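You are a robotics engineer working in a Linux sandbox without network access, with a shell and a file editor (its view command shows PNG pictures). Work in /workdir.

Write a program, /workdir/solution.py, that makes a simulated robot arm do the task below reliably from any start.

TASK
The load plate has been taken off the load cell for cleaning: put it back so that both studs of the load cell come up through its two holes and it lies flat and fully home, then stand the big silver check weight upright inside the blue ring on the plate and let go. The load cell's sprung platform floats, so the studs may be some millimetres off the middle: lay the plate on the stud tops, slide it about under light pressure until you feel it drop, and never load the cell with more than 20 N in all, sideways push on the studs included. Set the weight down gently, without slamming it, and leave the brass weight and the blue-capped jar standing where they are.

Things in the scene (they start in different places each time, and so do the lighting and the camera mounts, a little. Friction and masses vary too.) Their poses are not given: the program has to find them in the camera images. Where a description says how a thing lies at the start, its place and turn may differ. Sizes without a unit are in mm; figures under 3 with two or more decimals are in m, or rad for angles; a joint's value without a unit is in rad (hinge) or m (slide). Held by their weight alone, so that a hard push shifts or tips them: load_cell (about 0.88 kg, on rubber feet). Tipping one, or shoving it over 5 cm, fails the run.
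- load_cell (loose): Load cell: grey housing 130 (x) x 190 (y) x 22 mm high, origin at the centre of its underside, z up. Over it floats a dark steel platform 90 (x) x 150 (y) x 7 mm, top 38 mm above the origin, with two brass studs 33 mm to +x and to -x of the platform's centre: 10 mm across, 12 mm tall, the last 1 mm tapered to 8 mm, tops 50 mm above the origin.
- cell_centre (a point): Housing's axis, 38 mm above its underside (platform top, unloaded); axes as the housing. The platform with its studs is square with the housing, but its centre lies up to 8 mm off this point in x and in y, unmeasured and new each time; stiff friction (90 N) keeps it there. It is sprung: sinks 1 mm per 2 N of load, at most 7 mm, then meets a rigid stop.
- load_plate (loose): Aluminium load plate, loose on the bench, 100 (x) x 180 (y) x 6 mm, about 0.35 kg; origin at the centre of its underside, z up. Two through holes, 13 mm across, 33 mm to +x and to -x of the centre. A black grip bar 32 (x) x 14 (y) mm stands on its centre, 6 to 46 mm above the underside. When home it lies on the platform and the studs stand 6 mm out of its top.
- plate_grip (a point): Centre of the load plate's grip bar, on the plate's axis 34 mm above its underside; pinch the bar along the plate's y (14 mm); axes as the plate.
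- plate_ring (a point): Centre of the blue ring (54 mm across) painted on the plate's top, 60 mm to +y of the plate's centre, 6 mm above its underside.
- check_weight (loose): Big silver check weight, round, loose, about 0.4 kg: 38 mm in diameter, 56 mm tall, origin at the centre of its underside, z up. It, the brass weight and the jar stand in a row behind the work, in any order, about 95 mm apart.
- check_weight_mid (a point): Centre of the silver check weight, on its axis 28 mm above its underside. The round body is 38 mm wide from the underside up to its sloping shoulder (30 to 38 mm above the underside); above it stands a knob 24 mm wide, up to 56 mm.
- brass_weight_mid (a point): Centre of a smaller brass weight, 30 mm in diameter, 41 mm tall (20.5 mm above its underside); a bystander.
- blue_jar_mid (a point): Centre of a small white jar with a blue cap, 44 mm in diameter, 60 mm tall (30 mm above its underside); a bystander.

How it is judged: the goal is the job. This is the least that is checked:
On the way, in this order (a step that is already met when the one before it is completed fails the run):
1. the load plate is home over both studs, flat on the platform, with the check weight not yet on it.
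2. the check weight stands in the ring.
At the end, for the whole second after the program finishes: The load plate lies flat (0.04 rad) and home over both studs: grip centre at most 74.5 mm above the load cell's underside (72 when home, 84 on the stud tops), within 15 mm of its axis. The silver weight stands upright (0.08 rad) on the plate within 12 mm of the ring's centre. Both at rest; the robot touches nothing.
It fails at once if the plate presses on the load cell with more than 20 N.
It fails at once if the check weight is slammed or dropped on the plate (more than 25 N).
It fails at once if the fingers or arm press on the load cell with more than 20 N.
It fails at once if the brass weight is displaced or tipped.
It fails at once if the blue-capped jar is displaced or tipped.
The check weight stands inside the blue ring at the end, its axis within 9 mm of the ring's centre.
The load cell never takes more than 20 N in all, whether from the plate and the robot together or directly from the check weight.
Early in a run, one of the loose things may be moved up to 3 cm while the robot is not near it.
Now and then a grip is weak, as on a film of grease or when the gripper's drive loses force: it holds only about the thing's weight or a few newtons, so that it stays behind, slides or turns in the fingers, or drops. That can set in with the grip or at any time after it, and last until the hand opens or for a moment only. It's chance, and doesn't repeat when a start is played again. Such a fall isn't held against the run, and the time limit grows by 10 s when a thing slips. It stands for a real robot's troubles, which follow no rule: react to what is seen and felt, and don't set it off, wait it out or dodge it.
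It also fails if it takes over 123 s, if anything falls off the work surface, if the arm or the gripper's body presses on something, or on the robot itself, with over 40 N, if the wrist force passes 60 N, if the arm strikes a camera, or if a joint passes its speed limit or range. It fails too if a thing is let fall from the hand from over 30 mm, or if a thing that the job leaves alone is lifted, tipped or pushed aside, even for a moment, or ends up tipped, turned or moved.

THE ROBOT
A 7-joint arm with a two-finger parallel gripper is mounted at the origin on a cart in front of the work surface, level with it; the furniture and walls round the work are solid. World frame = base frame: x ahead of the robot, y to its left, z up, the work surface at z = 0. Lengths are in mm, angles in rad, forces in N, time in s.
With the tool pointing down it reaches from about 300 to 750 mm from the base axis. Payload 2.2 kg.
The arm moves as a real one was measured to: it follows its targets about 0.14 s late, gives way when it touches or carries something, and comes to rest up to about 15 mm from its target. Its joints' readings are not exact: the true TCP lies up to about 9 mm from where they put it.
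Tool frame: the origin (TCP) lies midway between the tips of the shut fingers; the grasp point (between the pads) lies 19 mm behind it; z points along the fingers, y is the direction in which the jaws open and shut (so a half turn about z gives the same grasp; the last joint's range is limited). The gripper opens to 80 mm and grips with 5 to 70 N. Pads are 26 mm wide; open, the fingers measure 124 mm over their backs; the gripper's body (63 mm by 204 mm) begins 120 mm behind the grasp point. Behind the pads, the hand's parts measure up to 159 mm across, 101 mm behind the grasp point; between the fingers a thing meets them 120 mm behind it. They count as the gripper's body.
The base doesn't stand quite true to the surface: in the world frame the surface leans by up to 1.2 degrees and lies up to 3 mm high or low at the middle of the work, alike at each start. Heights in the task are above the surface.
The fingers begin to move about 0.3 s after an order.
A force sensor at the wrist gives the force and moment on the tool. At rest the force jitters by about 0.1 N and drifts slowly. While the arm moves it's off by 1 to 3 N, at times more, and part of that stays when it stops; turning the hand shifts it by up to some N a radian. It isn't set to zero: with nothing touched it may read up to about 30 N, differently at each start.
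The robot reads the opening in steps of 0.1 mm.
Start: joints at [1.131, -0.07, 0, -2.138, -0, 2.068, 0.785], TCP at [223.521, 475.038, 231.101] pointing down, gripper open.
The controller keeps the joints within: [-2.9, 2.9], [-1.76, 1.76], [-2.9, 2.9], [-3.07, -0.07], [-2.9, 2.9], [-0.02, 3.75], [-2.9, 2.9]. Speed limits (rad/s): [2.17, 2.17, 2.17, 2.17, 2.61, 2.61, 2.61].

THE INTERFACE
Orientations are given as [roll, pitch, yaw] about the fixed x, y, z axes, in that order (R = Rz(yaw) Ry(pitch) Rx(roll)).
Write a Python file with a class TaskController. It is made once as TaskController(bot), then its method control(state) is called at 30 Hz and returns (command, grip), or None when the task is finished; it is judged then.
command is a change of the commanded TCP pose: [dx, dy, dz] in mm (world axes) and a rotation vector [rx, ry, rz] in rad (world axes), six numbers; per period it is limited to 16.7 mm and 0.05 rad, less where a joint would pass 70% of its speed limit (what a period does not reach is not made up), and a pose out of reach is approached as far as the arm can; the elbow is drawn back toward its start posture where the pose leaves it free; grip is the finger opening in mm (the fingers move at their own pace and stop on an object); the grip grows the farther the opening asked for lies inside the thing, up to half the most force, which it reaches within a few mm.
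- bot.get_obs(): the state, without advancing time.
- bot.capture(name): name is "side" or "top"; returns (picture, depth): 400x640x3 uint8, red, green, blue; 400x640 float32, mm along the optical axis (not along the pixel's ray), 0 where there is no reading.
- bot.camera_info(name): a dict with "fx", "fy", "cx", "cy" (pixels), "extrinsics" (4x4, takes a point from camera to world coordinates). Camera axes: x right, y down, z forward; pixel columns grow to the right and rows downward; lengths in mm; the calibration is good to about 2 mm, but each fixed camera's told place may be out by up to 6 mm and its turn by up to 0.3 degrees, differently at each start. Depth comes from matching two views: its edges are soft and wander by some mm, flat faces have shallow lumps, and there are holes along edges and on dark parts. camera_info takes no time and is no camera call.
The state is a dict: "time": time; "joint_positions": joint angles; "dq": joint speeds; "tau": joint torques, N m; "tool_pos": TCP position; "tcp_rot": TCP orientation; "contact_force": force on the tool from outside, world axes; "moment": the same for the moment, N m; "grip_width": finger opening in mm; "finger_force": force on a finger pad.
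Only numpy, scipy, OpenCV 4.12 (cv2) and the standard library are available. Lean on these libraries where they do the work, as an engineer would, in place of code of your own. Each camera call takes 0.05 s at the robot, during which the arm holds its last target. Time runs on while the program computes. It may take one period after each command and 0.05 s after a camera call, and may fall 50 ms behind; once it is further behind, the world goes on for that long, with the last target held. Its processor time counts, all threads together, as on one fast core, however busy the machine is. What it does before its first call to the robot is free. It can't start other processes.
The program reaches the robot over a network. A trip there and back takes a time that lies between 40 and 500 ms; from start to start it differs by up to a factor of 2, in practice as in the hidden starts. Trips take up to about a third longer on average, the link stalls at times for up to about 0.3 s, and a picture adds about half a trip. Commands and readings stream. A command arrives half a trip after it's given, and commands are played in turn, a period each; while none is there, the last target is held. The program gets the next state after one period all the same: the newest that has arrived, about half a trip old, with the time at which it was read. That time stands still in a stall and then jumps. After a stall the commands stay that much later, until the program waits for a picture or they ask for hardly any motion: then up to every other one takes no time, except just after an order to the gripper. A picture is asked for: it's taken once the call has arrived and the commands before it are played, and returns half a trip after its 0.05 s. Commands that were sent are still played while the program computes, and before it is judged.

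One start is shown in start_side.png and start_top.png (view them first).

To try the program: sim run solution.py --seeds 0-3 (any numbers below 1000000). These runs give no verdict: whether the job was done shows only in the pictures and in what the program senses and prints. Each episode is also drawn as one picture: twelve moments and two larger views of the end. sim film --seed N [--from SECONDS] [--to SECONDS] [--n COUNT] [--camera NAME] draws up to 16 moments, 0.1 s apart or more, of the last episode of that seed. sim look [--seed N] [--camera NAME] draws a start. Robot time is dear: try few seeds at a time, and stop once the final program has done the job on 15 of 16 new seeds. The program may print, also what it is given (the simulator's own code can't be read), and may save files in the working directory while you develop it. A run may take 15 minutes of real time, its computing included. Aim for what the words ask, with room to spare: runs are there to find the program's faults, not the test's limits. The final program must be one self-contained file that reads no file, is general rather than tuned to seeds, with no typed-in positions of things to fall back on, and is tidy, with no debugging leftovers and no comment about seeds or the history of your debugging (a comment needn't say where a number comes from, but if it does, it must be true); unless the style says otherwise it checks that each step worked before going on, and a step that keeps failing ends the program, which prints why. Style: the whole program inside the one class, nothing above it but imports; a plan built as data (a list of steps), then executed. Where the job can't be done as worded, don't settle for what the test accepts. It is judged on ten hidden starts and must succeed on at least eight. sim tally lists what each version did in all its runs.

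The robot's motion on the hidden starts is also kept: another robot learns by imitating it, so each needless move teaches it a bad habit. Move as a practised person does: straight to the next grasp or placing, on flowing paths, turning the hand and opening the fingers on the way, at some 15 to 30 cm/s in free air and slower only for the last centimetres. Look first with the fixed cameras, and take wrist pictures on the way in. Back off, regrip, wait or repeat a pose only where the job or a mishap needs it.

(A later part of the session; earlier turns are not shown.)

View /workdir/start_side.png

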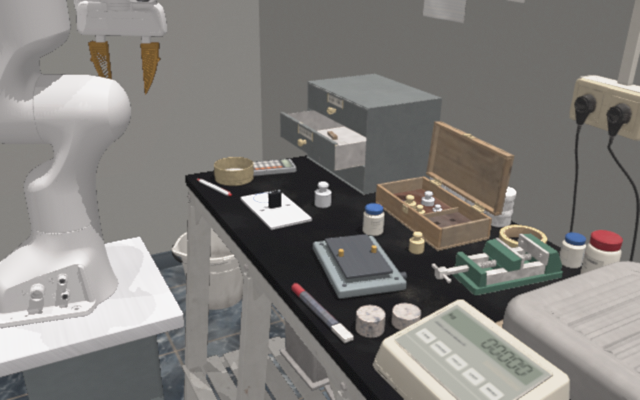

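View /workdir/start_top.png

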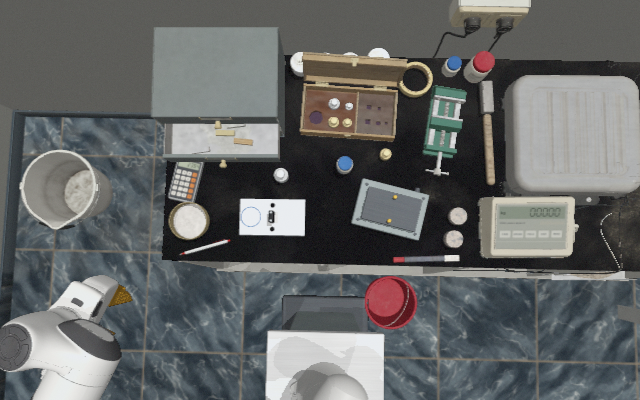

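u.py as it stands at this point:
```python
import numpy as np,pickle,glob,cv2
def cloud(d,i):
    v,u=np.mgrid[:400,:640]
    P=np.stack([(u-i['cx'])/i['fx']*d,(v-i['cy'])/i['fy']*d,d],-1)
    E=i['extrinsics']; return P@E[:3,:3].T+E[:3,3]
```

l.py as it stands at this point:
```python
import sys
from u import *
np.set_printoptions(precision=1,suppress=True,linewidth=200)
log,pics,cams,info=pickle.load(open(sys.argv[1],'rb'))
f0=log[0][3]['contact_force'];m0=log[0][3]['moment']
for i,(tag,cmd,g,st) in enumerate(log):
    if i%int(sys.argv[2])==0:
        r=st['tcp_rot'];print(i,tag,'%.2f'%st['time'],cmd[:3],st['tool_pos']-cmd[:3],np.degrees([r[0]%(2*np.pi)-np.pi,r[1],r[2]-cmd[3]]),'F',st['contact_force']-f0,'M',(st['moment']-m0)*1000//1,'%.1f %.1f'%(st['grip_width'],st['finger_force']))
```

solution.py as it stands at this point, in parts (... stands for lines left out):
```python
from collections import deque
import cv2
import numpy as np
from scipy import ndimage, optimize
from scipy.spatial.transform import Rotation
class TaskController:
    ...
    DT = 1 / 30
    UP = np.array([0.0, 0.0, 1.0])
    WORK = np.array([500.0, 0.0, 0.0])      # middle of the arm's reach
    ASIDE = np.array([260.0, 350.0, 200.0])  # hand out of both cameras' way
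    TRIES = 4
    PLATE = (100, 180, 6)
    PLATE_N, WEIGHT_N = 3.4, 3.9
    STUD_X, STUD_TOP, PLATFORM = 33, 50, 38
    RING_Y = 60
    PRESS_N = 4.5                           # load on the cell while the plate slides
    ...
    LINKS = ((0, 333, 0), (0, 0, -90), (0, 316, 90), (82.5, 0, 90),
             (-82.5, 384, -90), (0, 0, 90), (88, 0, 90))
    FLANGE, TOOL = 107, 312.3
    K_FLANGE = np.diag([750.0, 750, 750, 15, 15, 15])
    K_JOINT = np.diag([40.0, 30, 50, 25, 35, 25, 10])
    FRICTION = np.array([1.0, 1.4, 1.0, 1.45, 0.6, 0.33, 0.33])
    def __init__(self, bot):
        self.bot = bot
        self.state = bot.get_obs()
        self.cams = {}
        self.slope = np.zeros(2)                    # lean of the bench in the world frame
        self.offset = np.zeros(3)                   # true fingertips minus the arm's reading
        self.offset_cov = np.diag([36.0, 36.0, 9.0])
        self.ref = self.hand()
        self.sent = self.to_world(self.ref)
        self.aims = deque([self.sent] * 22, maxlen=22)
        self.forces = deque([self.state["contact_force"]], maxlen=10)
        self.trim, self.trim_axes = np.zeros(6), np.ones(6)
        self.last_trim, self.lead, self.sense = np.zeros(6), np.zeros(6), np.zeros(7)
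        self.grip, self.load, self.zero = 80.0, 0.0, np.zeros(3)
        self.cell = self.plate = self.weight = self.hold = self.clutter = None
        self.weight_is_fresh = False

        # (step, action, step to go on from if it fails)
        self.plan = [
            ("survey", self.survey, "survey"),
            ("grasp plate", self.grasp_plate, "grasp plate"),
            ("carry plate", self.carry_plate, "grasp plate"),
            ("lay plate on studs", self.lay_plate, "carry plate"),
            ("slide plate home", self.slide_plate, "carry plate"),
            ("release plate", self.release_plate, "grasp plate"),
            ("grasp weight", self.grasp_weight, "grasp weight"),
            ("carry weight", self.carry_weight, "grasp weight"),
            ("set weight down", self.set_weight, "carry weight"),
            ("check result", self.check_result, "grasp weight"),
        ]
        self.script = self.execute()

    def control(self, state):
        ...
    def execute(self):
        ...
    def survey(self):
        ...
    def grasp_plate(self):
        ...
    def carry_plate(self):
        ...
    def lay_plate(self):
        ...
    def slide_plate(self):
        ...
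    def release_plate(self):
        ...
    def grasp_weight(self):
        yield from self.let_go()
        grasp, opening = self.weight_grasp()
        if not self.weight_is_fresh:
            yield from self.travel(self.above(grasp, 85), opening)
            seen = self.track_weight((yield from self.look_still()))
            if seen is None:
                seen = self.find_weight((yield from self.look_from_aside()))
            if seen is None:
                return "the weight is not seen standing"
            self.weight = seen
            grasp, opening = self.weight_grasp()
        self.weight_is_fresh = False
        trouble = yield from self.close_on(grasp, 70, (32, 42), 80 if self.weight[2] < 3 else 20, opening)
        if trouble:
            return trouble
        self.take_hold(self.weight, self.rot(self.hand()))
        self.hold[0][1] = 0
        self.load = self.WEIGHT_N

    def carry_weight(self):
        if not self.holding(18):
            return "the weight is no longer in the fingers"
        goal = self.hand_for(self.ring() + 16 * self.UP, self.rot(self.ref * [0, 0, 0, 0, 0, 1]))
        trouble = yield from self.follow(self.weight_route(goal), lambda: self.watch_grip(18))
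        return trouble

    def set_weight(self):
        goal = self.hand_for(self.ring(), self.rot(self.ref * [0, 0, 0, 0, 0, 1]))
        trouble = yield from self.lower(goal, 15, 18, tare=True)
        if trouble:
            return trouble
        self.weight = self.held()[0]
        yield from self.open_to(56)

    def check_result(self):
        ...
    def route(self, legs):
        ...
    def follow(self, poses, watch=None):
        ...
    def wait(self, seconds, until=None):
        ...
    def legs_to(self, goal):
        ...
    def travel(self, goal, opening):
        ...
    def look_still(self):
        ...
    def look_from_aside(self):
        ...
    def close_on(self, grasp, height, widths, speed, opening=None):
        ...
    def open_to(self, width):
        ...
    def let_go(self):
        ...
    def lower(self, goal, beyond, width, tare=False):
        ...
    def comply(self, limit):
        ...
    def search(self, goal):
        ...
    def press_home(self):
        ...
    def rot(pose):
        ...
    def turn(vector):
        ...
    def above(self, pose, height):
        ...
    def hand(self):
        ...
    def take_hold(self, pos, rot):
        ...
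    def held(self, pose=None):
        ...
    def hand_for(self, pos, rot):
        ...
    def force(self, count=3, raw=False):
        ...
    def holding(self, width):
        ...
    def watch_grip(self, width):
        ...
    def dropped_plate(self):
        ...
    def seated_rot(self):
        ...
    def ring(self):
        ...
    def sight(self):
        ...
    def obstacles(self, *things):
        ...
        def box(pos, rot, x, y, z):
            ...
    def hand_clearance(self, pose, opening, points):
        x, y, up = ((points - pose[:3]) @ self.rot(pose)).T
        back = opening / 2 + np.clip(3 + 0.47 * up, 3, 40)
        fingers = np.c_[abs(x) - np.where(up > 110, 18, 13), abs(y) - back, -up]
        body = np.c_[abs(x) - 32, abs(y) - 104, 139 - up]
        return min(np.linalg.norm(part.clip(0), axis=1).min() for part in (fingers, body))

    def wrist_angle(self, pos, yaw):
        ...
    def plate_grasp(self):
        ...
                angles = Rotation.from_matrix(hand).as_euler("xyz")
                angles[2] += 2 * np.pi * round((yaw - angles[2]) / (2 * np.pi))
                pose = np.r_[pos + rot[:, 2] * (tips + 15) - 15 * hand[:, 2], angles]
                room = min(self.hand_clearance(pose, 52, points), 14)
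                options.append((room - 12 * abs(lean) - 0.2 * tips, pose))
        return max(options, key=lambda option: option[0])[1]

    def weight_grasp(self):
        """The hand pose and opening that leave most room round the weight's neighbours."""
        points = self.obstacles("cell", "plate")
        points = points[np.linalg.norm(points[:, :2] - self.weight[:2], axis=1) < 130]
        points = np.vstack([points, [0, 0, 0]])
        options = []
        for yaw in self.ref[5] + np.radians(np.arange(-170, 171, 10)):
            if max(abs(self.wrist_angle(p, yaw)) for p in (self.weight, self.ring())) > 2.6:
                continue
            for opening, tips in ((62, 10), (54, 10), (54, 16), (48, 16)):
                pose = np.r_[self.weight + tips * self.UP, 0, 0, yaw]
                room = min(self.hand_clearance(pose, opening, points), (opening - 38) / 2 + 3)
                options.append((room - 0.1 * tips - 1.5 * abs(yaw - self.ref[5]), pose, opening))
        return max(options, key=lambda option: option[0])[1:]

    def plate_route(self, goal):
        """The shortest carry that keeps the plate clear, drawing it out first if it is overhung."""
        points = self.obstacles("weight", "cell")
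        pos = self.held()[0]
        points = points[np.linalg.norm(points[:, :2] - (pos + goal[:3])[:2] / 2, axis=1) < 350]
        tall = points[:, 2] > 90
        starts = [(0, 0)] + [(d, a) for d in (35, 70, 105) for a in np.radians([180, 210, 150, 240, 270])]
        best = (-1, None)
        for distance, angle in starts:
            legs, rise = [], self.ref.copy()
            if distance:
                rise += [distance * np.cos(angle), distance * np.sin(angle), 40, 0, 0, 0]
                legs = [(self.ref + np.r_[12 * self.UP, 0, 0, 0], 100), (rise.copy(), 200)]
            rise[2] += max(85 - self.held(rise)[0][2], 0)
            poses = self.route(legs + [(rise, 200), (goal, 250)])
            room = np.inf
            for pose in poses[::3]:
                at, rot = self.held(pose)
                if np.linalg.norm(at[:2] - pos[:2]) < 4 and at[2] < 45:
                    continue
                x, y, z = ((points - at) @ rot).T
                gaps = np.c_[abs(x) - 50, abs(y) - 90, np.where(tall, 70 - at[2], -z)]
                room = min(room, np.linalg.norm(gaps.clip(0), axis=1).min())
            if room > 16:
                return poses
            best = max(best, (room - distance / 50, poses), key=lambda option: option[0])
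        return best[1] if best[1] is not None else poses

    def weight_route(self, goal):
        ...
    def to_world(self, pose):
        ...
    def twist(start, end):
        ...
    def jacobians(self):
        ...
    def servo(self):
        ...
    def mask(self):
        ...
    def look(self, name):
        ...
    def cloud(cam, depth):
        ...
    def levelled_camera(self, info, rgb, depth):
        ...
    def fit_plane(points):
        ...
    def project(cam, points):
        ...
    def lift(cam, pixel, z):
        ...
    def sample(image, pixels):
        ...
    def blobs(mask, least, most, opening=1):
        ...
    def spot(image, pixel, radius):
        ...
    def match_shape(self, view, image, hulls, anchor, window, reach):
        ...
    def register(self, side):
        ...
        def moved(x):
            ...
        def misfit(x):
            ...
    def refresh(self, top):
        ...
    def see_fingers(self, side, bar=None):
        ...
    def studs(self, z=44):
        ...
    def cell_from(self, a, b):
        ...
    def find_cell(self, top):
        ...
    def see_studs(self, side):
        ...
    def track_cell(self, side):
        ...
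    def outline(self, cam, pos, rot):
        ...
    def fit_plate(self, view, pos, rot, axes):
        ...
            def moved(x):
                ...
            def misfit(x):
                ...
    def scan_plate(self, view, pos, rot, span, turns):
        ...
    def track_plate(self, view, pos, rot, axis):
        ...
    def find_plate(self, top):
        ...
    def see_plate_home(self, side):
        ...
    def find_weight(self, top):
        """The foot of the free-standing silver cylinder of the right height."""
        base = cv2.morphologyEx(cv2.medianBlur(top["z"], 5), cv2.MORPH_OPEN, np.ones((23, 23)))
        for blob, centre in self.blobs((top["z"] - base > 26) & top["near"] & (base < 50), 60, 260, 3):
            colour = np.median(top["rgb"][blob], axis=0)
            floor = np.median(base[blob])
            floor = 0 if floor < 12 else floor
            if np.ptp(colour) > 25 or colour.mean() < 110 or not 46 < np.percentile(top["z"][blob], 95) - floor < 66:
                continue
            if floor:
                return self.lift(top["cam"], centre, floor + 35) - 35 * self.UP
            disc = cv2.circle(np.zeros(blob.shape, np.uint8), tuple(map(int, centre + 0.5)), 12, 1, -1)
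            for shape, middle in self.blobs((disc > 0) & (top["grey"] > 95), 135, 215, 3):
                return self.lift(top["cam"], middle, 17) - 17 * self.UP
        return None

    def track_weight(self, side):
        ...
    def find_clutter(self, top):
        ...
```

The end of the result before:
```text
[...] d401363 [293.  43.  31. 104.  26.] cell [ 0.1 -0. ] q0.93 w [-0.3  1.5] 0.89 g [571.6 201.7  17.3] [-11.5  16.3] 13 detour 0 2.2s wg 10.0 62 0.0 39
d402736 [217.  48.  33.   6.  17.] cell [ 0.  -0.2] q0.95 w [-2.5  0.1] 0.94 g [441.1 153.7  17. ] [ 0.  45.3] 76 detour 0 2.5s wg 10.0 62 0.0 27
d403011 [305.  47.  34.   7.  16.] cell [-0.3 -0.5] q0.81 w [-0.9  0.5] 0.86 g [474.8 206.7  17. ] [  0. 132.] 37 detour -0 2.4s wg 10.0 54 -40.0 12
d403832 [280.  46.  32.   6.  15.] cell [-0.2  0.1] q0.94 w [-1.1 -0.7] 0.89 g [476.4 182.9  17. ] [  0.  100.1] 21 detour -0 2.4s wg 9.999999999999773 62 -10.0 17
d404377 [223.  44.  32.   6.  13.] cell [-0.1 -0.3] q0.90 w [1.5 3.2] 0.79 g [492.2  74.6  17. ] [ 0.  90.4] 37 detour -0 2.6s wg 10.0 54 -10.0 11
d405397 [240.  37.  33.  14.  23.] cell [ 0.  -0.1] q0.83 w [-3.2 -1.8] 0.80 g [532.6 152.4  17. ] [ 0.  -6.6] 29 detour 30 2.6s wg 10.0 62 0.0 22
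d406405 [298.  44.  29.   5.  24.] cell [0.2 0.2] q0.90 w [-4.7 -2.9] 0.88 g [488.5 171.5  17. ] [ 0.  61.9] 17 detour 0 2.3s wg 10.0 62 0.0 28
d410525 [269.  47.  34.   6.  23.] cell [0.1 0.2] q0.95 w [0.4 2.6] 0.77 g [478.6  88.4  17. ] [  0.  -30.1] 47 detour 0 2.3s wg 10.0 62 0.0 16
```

```bash
cd /workdir; python3 - <<'E'
s=open('solution.py').read()
a=s.index('    def weight_grasp(self):');b=s.index('    def plate_route(')
s=s[:a]+'''    def weight_grasp(self):
        """The hand pose and opening that leave most room to the weight's neighbours."""
        points = self.obstacles("cell", "plate")
        points = np.vstack([points[np.linalg.norm(points[:, :2] - self.weight[:2], axis=1) < 140], [0, 0, 0]])
        yaws = [yaw for yaw in self.ref[5] + np.radians(np.arange(-170, 171, 10))
                if max(abs(self.wrist_angle(pos, yaw)) for pos in (self.weight, self.ring())) < 2.6]
        options = []
        for lean in (0, 0.15, -0.15, 0.3, -0.3):
            for yaw in yaws:
                for opening, tips in ((62, 10), (54, 10), (54, 16), (48, 16)):
                    pose = self.above(np.r_[self.weight + (tips + 10) * self.UP, 0, lean, yaw], -10)
                    room = min(self.hand_clearance(pose, opening, points), (opening - 38) / 2 + 3)
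                    cost = 0.1 * tips + 1.5 * abs(yaw - self.ref[5]) + 6 * abs(lean)
                    options.append((room - cost, room, pose, opening))
            _, room, pose, opening = max(options, key=lambda option: option[0])
            if room > 10:
                break
        return pose, opening

'''+s[b:]
s=s.replace('middle, 17) - 17 * self.UP','middle, 25) - 25 * self.UP')
s=s.replace('''        return min(np.linalg.norm(part.clip(0), axis=1).min() for part in (fingers, body))''','''        wrist = np.c_[np.hypot(x, y) - 65, 205 - up]
        return min(np.linalg.norm(part.clip(0), axis=1).min() for part in (fingers, body, wrist))''')
s=s.replace('self.take_hold(self.weight, self.rot(self.hand()))','self.take_hold(self.weight, self.turn(self.UP * self.hand()[5]))')
s=s.replace('self.rot(self.ref * [0, 0, 0, 0, 0, 1])','self.turn(self.UP * self.ref[5])')
open('solution.py','w').write(s)
E
cat > devtail.py <<'E'

import pickle
Base=TaskController
class TaskController(Base):
    def __init__(s,bot):
        s.log=[];s.pics=[];s.tag='';s.dbg=None
        np.set_printoptions(precision=1,suppress=True,linewidth=200)
        super().__init__(bot)
        def wrap(n,a):
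            def g():
                s.tag=n;s.marks.append('%s %.1f'%(n,s.state['time']));return (yield from a())
            return g
        s.marks=[];s.plan=[(n,wrap(n,a),f) for n,a,f in s.plan]
    def say(s,*a):print('  %.1f'%s.state['time'],*a)
    def look(s,n):
        v=super().look(n);s.pics.append((n,s.tag,v['rgb'].astype('uint8'),v['points'].astype('float16'),dict(v['cam']),s.state,s.hand()));return v
    def see_fingers(s,*a):
        super().see_fingers(*a);s.say('offset',s.offset)
    def track_plate(s,v,pos,rot,axis):
        r=super().track_plate(v,pos,rot,axis);s.say('plate',r[0]-pos,np.degrees(Rotation.from_matrix(rot.T@r[1]).as_rotvec()),'q%.2f'%r[2],'to cell',r[0]-s.cell[0]);return r
    def see_plate_home(s,v):
        r=super().see_plate_home(v);s.say('home',r,s.dbg,'held',s.hold and s.held()[0]-s.cell[0],'F',s.force());return r
    def refresh(s,v):
        c,w=s.cell[0],s.weight;r=super().refresh(v);s.say('refresh',r,s.cell[0]-c,s.weight-w);return r
    def close_on(s,g,*a):
        r=yield from super().close_on(g,*a);s.say('closed',g[:3],np.degrees(g[4:]),'err',s.hand()[:3]-g[:3],np.degrees(s.hand()[3:]-g[3:]),s.state['grip_width'],s.force());return r
    def lower(s,g,*a,**k):
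        r=yield from super().lower(g,*a,**k);s.say('touch',s.hand()[:3]-g[:3],np.degrees(s.hand()[3:]-g[3:]),s.force());return r
    def search(s,g):
        r=yield from super().search(g);s.say('search',r,s.hand()[:3]-g[:3],s.force());return r
    def control(s,st):
        try:r=super().control(st)
        except Exception:
            import traceback;print(traceback.format_exc());r=None
        s.log.append((s.tag,s.ref.copy(),s.hand(),s.grip,st,s.force(1),s.trim.copy(),s.lead.copy()))
        if r is None:
            n='data/r%d.pkl'%int(s.bot.camera_info('top')['extrinsics'][0,3]*1000)
            pickle.dump((s.log,s.pics,dict(cell=s.cell,plate=s.plate,weight=s.weight)),open(n,'wb'));print(n,'|'.join(s.marks))
            F=[np.linalg.norm(l[5]) for l in s.log if l[0] in('slide plate home','set weight down')];print('maxF %.1f'%max(F+[0]))
        return r
E
cat > go.sh <<'E'
cat solution.py devtail.py > dev.py; sim run dev.py --seeds $1
E
OMP_NUM_THREADS=1 python3 off.py | grep -E "d387369|c4_|c5_|c0_"; sh go.sh 9-10
```

```text
c0_871. [331.  56.  38. 100.  20.] cell [0.1 0.1] q0.80 w [-0.2 -1.4] 0.85 g [515.9 136.1  17. ] [  0.  113.4] 14 detour 20 2.8s wg 10.0 54 -60.0 12
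c4_912. [261.  52.  37.   5.  28.] cell [-0.1 -0.2] q0.88 w [-2.4 -1.8] 0.96 g [431.8 105.9  17. ] [0.  9.1] 96 detour 0 2.2s wg 16.0 54 20.0 11
c5_909. [352.  55.  37.   6.  32.] cell [ 0.1 -0.2] q0.88 w None 0.66 g [447.2 128.1  17. ] [0.  3.2] 103 detour 0 2.2s wg 10.000000000000002 62 30.0 15
d387369 [272.  38.  37.   7.  71.] cell [0.2 0.1] q0.97 w [-1.5 -2.4] 0.74 g [453.3 128.7  17. ] [ 0.  49.1] 68 detour 0 2.5s wg 10.112289220639576 62 -80.0 13
seed 9: ran (31.93 s, 0.17 s of it while the program computed)
  peaks (forces smoothed over 0.04 s; joint_speed as a share of its limit): {'wrist_N': 5.23, 'joint_speed': 0.37}
  printed:
      0.6 plate [-9.   8.9  0. ] [0.  0.  0.1] q0.69 to cell [ -6.2 270.7   0. ]
      3.6 offset [-0.5 -3.5 -2.1]
      3.6 plate [-16.8  17.    0. ] [0.  0.  0.7] q0.87 to cell [-14.  278.8   0. ]
      5.9 refresh True [-0. -0.  0.] [-0.2  0.6  0. ]
      6.4 closed [437.3 125.9  17. ] [ 0.  24.6] err [-2.9 -1.4 -1.2] [ 0.1  0.1 -0.2] 12.322 [-0.4  0.3  0.2]
      9.2 plate [0.4 6.2 0. ] [0.  0.  0.2] q0.73 to cell [ 9.4 22.1 94.9]
      12.0 touch [0.8 0.7 0. ] [-0.  -0.3 -0.1] [-0.4  0.3  2. ]
      12.4 home False (array([ 0.,  0., 36.]), 0.0, array([-3. , -0.6], dtype=float32)) held [ 1.6  0.6 48.8] F [-0.4  0.3  2. ]
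      12.4 plate [-0.1  1.5  0. ] [-0.   0.  -0.2] q0.73 to cell [ 1.5  2.1 49. ]
      16.7 search True [-5.3 -2.6 -3.8] [ 1.2 -0.2 -0.4]
      18.3 offset [ 6.7  8.8 -4.9]
      18.3 home True (array([-2.9,  2.8, 36. ]), np.float64(0.5645161290322581), array([57.5, 98. ], dtype=float32)) held [ 2.7  9.5 34.9] F [0.8 0.3 3. ]
      18.8 refresh True [0. 0. 0.] [0. 0. 0.]
      23.3 closed [ 620.  -116.7   10. ] [ 0.  11.9] err [-0.6 -2.1 -1. ] [-0.2 -0.1  0. ] 34.239 [-0.3  0.3  0. ]
      28.0 touch [ 1.6  0.3 -0.5] [-0.1 -0.1  0. ] [-1.  -0.3  2. ]
    Done after 30.5 s.
    data/r378101.pkl survey 0.0|grasp plate 0.7|carry plate 6.4|lay plate on studs 8.7|slide plate home 12.0|release plate 18.3|grasp weight 19.0|carry weight 23.3|set weight down 26.2|check result 28.7
    maxF 6.0
seed 10: ran (28.89 s, 0.17 s of it while the program computed)
  peaks (forces smoothed over 0.04 s; joint_speed as a share of its limit): {'wrist_N': 5.31, 'joint_speed': 0.22}
  printed:
      0.7 plate [-1.2  4.9  0. ] [0.  0.  0.2] q0.96 to cell [-40.1 292.7   0. ]
      3.6 offset [-5.7 -1.7 -2.4]
      3.6 plate [-0.7 -1.   0. ] [0.  0.  0.5] q0.94 to cell [-39.7 286.8   0. ]
      5.8 refresh True [-0.  0.  0.] [-13.9   9.4   0. ]
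      6.2 closed [442.5 156.5  17. ] [ 0.  -6.5] err [ 0.1  0.8 -1.5] [ 0.1  0.2 -0.2] 13.13 [-0.2 -0.5  0.4]
      9.1 plate [ 2.8  3.8 -0. ] [-0.  -0.   0.8] q0.82 to cell [14.1 23.3 93.3]
      11.9 touch [0.4 1.  0.6] [ 0.1 -0.3  0.1] [-0.5  0.8  2.1]
      12.3 home False (array([ 9.7, -0.5, 36. ]), np.float64(0.6290322580645161), array([-3.5, -3. ], dtype=float32)) held [ 1.2  1.1 49.4] F [-0.5  0.8  2.1]
      12.3 plate [-0.1  3.4 -0. ] [ 0.  -0.  -0.7] q0.73 to cell [ 1.2  4.6 49. ]
      14.2 search True [-0.8 -2.1 -3.9] [ 0.2  0.6 -0.3]
      15.9 offset [-1.   6.1 -3.3]
      15.9 home True (array([ 2.1,  0.3, 36. ]), np.float64(0.7983870967741935), array([93. , 63.5], dtype=float32)) held [ 5.6  7.  36.2] F [-0.9  1.1  3.1]
      16.4 refresh True [0. 0. 0.] [-0.1 -0.1  0. ]
      20.9 closed [577.7  38.3  10. ] [0.  9.4] err [-1.5 -3.  -1.3] [-0.3 -0.   0.1] 34.74400000000001 [-0.4  0.3 -0.3]
      24.8 touch [ 0.2  0.8 -0.6] [-0.1 -0.2  0.2] [0.3 1.5 2.1]
    Done after 27.4 s.
    data/r393067.pkl survey 0.0|grasp plate 0.8|carry plate 6.2|lay plate on studs 8.5|slide plate home 11.9|release plate 15.9|grasp weight 16.6|carry weight 20.9|set weight down 22.8|check result 25.6
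    maxF 5.4
seed 9 drawn, picture: /workdir/pics/film_34_9.png
seed 10 drawn, picture: /workdir/pics/film_34_10.png
2 run
```

View /workdir/pics/film_34_9.png

```bash
cd /workdir; cat > l.py <<'E'
import sys
from u import *
np.set_printoptions(precision=1,suppress=True,linewidth=200)
log,pics,info=pickle.load(open('data/r%s.pkl'%sys.argv[1],'rb'))
a,b,n=map(float,sys.argv[2:5])
for i,(tag,ref,h,g,st,F,trim,lead) in enumerate(log):
    if i%n==0 and a<=st['time']<=b:print(tag[:9],'%.2f'%st['time'],ref[:3],'h',h[:3],np.degrees(h[3:]-ref[3:]),'F',F,'tr',trim[:3],'ld',lead[:3],'%.1f %.1f'%(st['grip_width'],st['finger_force']))
E
cat > pp.py <<'E'
import sys
from u import *
T=[]
for f in sys.argv[1:]:
  log,pics,info=pickle.load(open('data/r%s.pkl'%f,'rb'))
  for n,tag,im,P,cam,st,h in pics[2:]:
    if n=='side':
        p=(h[:3]-cam['t'])@cam['R']@cam['K'].T;u,v=(p[:2]/p[2]).astype(int);v=np.clip(v+15,60,340);u=np.clip(u,65,575)
        a=cv2.resize(im[v-55:v+55,u-65:u+65,::-1],None,fx=3,fy=3,interpolation=cv2.INTER_CUBIC)
    else:a=cv2.resize(im[110:310,220:456,::-1],(390,330))
    cv2.putText(a,'%s %.1f'%(tag,st['time']),(5,15),0,.5,(0,255,255));T.append(a)
T+=[T[0]*0]*(-len(T)%4)
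cv2.imwrite('t1.png',np.vstack([np.hstack(T[i:i+4]) for i in range(0,len(T),4)]))
E
python3 l.py 378101 8.5 19 6; python3 pp.py 378101 393067
```

View /workdir/t1.png

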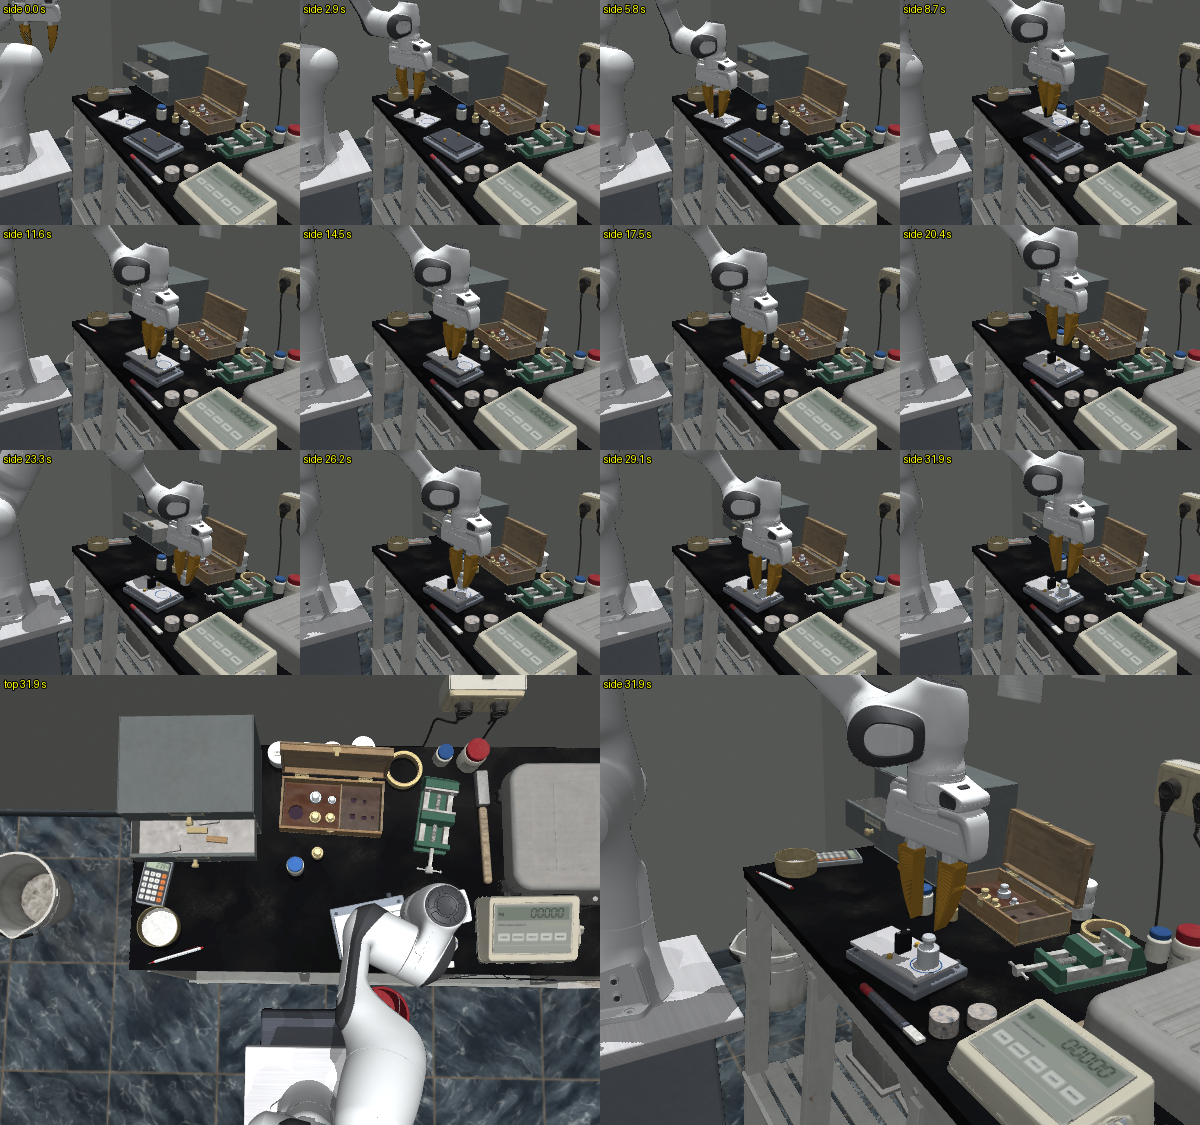

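```text
lay plate 8.70 [ 459.2 -134.5  113.8] h [ 453.8 -116.9  114.9] [ 0.1 -0.1  0.9] F [-1.3  0.2 -2.7] tr [ 0.5 -1.1  2.6] ld [ 3.4 -5.5  2.1] 12.0 35.0
lay plate 9.28 [ 459.1 -134.5  113.8] h [ 457.5 -137.4  110.7] [-0.3  0.8  0.3] F [ 0.1  0.7 -0.3] tr [ 0.6 -1.   2.7] ld [ 3.2 -4.7  2.4] 12.0 35.0
lay plate 9.48 [ 458.8 -135.2  112.7] h [ 457.5 -137.6  110.8] [-0.3  0.8  0.3] F [ 0.2  0.5 -0.2] tr [ 0.9 -0.6  3.1] ld [ 2.7 -1.6  1.2] 12.0 35.0
lay plate 9.68 [ 457.3 -138.5  107.6] h [ 457.5 -137.7  110.8] [-0.3  0.8  0.3] F [-0.   0.4 -0.4] tr [ 1.  -0.4  3. ] ld [ 2.4 -1.  -0.2] 12.0 35.0
lay plate 9.88 [ 455.2 -143.2  100.4] h [ 458.6 -136.8  110.8] [0.  0.4 0. ] F [0.5 0.5 0.1] tr [ 1.  -0.3  3. ] ld [ 2.4 -0.9 -0.3] 12.0 35.0
lay plate 10.07 [ 453.1 -147.9   93. ] h [ 457.5 -139.2  107.2] [ 0.1 -0.1 -0. ] F [-0.2  0.6 -0.2] tr [ 1.  -0.3  3. ] ld [ 2.4 -1.  -0.3] 12.0 35.0
lay plate 10.28 [ 451.  -152.7   85.7] h [ 454.3 -144.1   99.4] [ 0.1 -0.2 -0.1] F [-0.1  0.6 -0.3] tr [ 1.  -0.3  3. ] ld [ 2.3 -1.1 -0.3] 12.0 35.0
lay plate 10.48 [ 448.9 -157.2   78.8] h [ 452.  -148.8   91.9] [ 0.1 -0.2 -0.1] F [-0.1  0.9 -0.6] tr [ 1.  -0.3  3. ] ld [ 2.3 -1.2 -0.2] 12.0 35.0
lay plate 10.68 [ 447.9 -159.5   74.9] h [ 450.1 -153.4   84.8] [ 0.1 -0.2 -0.1] F [-0.   0.2 -0.7] tr [ 1.1 -0.3  3. ] ld [ 2.2 -1.3 -0.2] 12.0 35.0
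lay plate 10.88 [ 447.7 -159.8   73. ] h [ 448.  -157.9   78. ] [ 0.1 -0.2 -0.1] F [ 0.3  0.4 -0.4] tr [ 1.1 -0.3  3. ] ld [ 2.1 -1.4 -0.2] 12.0 35.0
lay plate 11.07 [ 447.7 -159.8   70.5] h [ 446.9 -160.4   73.9] [ 0.1 -0.1 -0.1] F [-0.2  0.6 -0.8] tr [ 1.2 -0.3  3. ] ld [ 2.1 -1.2 -0.2] 12.0 35.0
lay plate 11.28 [ 447.7 -159.8   67.9] h [ 447.1 -160.5   72. ] [ 0.  -0.1 -0.1] F [-0.   0.7 -0.1] tr [ 1.3 -0.1  3. ] ld [ 2.3 -0.7 -0.2] 12.0 35.0
lay plate 11.48 [ 447.7 -159.8   65.3] h [ 447.4 -159.9   70. ] [ 0.  -0.1 -0.1] F [ 0.   0.2 -0. ] tr [ 1.4 -0.1  3. ] ld [ 2.4 -0.3 -0.2] 12.0 35.0
lay plate 11.68 [ 447.7 -159.8   62.7] h [ 447.6 -159.3   67.4] [ 0.  -0.1 -0.1] F [-0.4  0.5 -0.7] tr [ 1.4 -0.1  3. ] ld [ 2.5 -0.1 -0.2] 12.0 35.0
lay plate 11.88 [ 447.7 -159.8   60.2] h [ 448.1 -159.1   66. ] [ 0.  -0.2 -0. ] F [-0.6  0.4  1.5] tr [ 1.4 -0.2  3. ] ld [ 2.5  0.  -0.2] 12.0 35.0
slide pla 12.44 [ 447.8 -160.2   58.2] h [ 449.2 -159.2   64.6] [-0.  -0.4 -0.2] F [-0.8  0.8  4.3] tr [ 1.2 -0.3  3. ] ld [ 2.6 -0.3 -0.1] 12.0 35.0
slide pla 12.65 [ 447.9 -161.3   58.2] h [ 449.3 -159.2   64.6] [-0.  -0.4 -0.2] F [-0.8  0.7  4.4] tr [ 1.  -0.4  3. ] ld [ 3.7 -2.   0.3] 12.0 35.0
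slide pla 12.84 [ 447.5 -160.5   58.2] h [ 449.3 -159.3   64.6] [-0.  -0.5 -0.1] F [-0.4  1.2  4.4] tr [ 0.7 -0.4  3. ] ld [0.5 0.  3.9] 12.1 35.0
slide pla 13.06 [ 446.5 -161.1   58.2] h [ 449.2 -160.    64.6] [-0.  -0.5 -0.1] F [0.  1.  4.3] tr [ 0.4 -0.4  3. ] ld [-1.7 -0.9  5.8] 12.0 35.0
slide pla 13.26 [ 446.4 -162.2   58.2] h [ 449.3 -160.    64.5] [-0.  -0.5 -0.1] F [-0.1  0.9  4.4] tr [ 0.2 -0.5  3. ] ld [-0.8 -1.6  5.4] 12.0 35.0
slide pla 13.45 [ 447.2 -163.2   58.2] h [ 449.3 -160.6   64.3] [-0.1 -0.6 -0.2] F [-0.1  1.4  4.6] tr [-0.  -0.5  3. ] ld [ 4.7 -3.5  1.9] 12.1 35.0
slide pla 13.66 [ 448.3 -163.5   58.2] h [ 448.9 -162.    64.3] [-0.1 -0.6 -0.1] F [0.2 1.4 4.3] tr [-0.3 -0.6  3. ] ld [ 4.9 -2.9  1.2] 12.0 35.0
slide pla 13.85 [ 449.4 -163.2   58.2] h [ 448.8 -162.8   64.5] [-0.1 -0.7 -0.2] F [-0.1  1.1  4.2] tr [-0.3 -0.7  3. ] ld [ 4.7 -1.6  1.3] 12.0 35.0
slide pla 14.06 [ 450.3 -162.3   58.2] h [ 448.9 -163.1   64.5] [ 0.1 -0.5 -0.2] F [-0.4  0.8  4.3] tr [-0.3 -0.7  3. ] ld [5.5 0.9 1.2] 12.0 35.0
slide pla 14.24 [ 450.7 -161.2   58.2] h [ 449.  -163.1   64.3] [ 0.2 -0.3 -0.2] F [-0.9  0.3  4.3] tr [-0.3 -0.7  3. ] ld [5.4 2.2 1.5] 12.0 35.0
slide pla 14.45 [ 450.5 -160.    58.2] h [ 450.5 -162.    64.5] [ 0.2 -0.4  0. ] F [-0.5 -0.5  4.6] tr [-0.3 -0.7  3. ] ld [0.8 3.9 3.8] 12.0 35.0
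slide pla 14.65 [ 449.9 -159.    58.2] h [ 451.6 -159.8   64.5] [ 0.2 -0.4  0.2] F [-0.1 -0.5  4.5] tr [-0.3 -0.7  3. ] ld [-1.2  4.1  5.9] 12.0 35.0
slide pla 14.86 [ 449.  -158.2   58.2] h [ 452.1 -158.5   64.5] [ 0.2 -0.4  0.2] F [-0.5 -0.4  4.7] tr [-0.6 -0.8  3. ] ld [-0.6  3.1  5.9] 12.1 35.0
slide pla 15.03 [ 447.9 -157.9   58.2] h [ 452.4 -158.    64.2] [ 0.1 -0.5  0.2] F [-0.5 -0.1  5.1] tr [-1. -1.  3.] ld [-0.9  1.9  6. ] 12.1 35.0
slide pla 15.26 [ 446.7 -157.9   58.2] h [ 452.5 -157.9   63.8] [ 0.  -0.7  0.2] F [-0.5 -0.1  5.8] tr [-1.5 -1.3  3. ] ld [-1.7 -0.4  6. ] 12.1 35.0
slide pla 15.45 [ 445.6 -158.3   58.2] h [ 452.4 -157.9   64.1] [-0.  -0.8  0.2] F [0.5 0.6 5.1] tr [-2.  -1.5  3. ] ld [-2.5 -2.9  6. ] 12.1 35.0
slide pla 15.65 [ 444.6 -159.1   58.2] h [ 452.  -158.1   64.1] [-0.1 -0.9  0.1] F [1.  1.1 5.4] tr [-2.6 -1.5  3. ] ld [-2.7 -3.3  6. ] 12.1 35.0
slide pla 15.86 [ 444.  -160.1   58.2] h [ 449.9 -159.6   64. ] [-0.1 -0.9 -0.1] F [0.8 1.3 5.5] tr [-3.3 -1.3  3. ] ld [-2.7 -3.4  6. ] 12.1 35.0
slide pla 16.06 [ 443.6 -161.2   58.2] h [ 448.  -161.    64.1] [-0.1 -0.9 -0.2] F [0.6 0.9 5.2] tr [-3.7 -0.8  3. ] ld [-2.7 -3.3  6. ] 12.1 35.0
slide pla 16.26 [ 443.7 -162.4   58.2] h [ 446.8 -161.7   64.1] [-0.1 -0.9 -0.2] F [0.7 1.1 5. ] tr [-4.2 -0.5  3. ] ld [-2.7 -3.2  6. ] 12.1 35.0
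slide pla 16.46 [ 444.  -163.6   58.2] h [ 445.9 -162.3   63.9] [-0.  -0.9 -0.2] F [0.6 1.3 4.9] tr [-4.7 -0.5  3. ] ld [-0.9 -3.7  5.2] 12.1 35.0
slide pla 16.66 [ 444.3 -164.1   57.1] h [ 442.6 -163.9   61.8] [ 0.  -0.8 -0.2] F [ 2.  -0.2 -0.3] tr [-4.8 -0.5  3. ] ld [ 4.3 -5.1  1.4] 12.1 35.0
slide pla 16.85 [ 444.4 -164.1   55. ] h [ 442.4 -164.5   61.4] [-0.  -0.9 -0.2] F [ 1.8 -0.1 -0.1] tr [-4.8 -0.5  3. ] ld [ 4.5 -4.   0.5] 12.1 35.0
slide pla 17.06 [ 444.6 -164.1   53.1] h [ 442.4 -164.4   60.2] [-0.  -0.9 -0.2] F [1.8 0.  0.1] tr [-4.8 -0.5  3. ] ld [ 4.4 -2.6  0.3] 12.1 35.0
slide pla 17.26 [ 444.8 -164.1   51.1] h [ 442.5 -164.4   57. ] [-0.  -0.8 -0.1] F [ 1.8  0.1 -0.3] tr [-4.8 -0.5  3. ] ld [ 4.5 -2.   0.3] 12.1 35.0
slide pla 17.43 [ 444.9 -164.1   49.2] h [ 442.6 -164.3   54.9] [-0.  -0.8 -0.1] F [ 1.6 -0.1  1.3] tr [-4.8 -0.5  3. ] ld [ 4.2 -1.6  0.2] 12.1 35.0
slide pla 17.65 [ 444.9 -164.1   48.1] h [ 442.8 -164.3   54.5] [-0.  -0.8 -0.1] F [1.3 0.1 2.2] tr [-4.8 -0.5  3. ] ld [ 3.6 -1.3  0.1] 12.1 35.0
slide pla 17.86 [ 444.9 -164.1   47.4] h [ 442.9 -164.2   53.7] [-0.  -0.8 -0.1] F [0.9 0.2 3. ] tr [-4.8 -0.5  3. ] ld [ 3.  -1.   0.1] 12.1 35.0
release p 18.78 [ 452.1 -151.8   44.5] h [ 450.2 -151.9   50.4] [-0.  -0.8 -0.1] F [0.6 0.4 3.6] tr [-4.8 -0.5  3. ] ld [ 2.8 -0.9  0. ] 12.1 35.0
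grasp wei 19.00 [ 452.1 -151.8   44.5] h [ 450.2 -151.7   50.2] [-0.  -0.8 -0.1] F [-0.3  0.  -0.1] tr [-4.8 -0.5  2.8] ld [ 2.6 -1.  -1.1] 27.0 0.0
```

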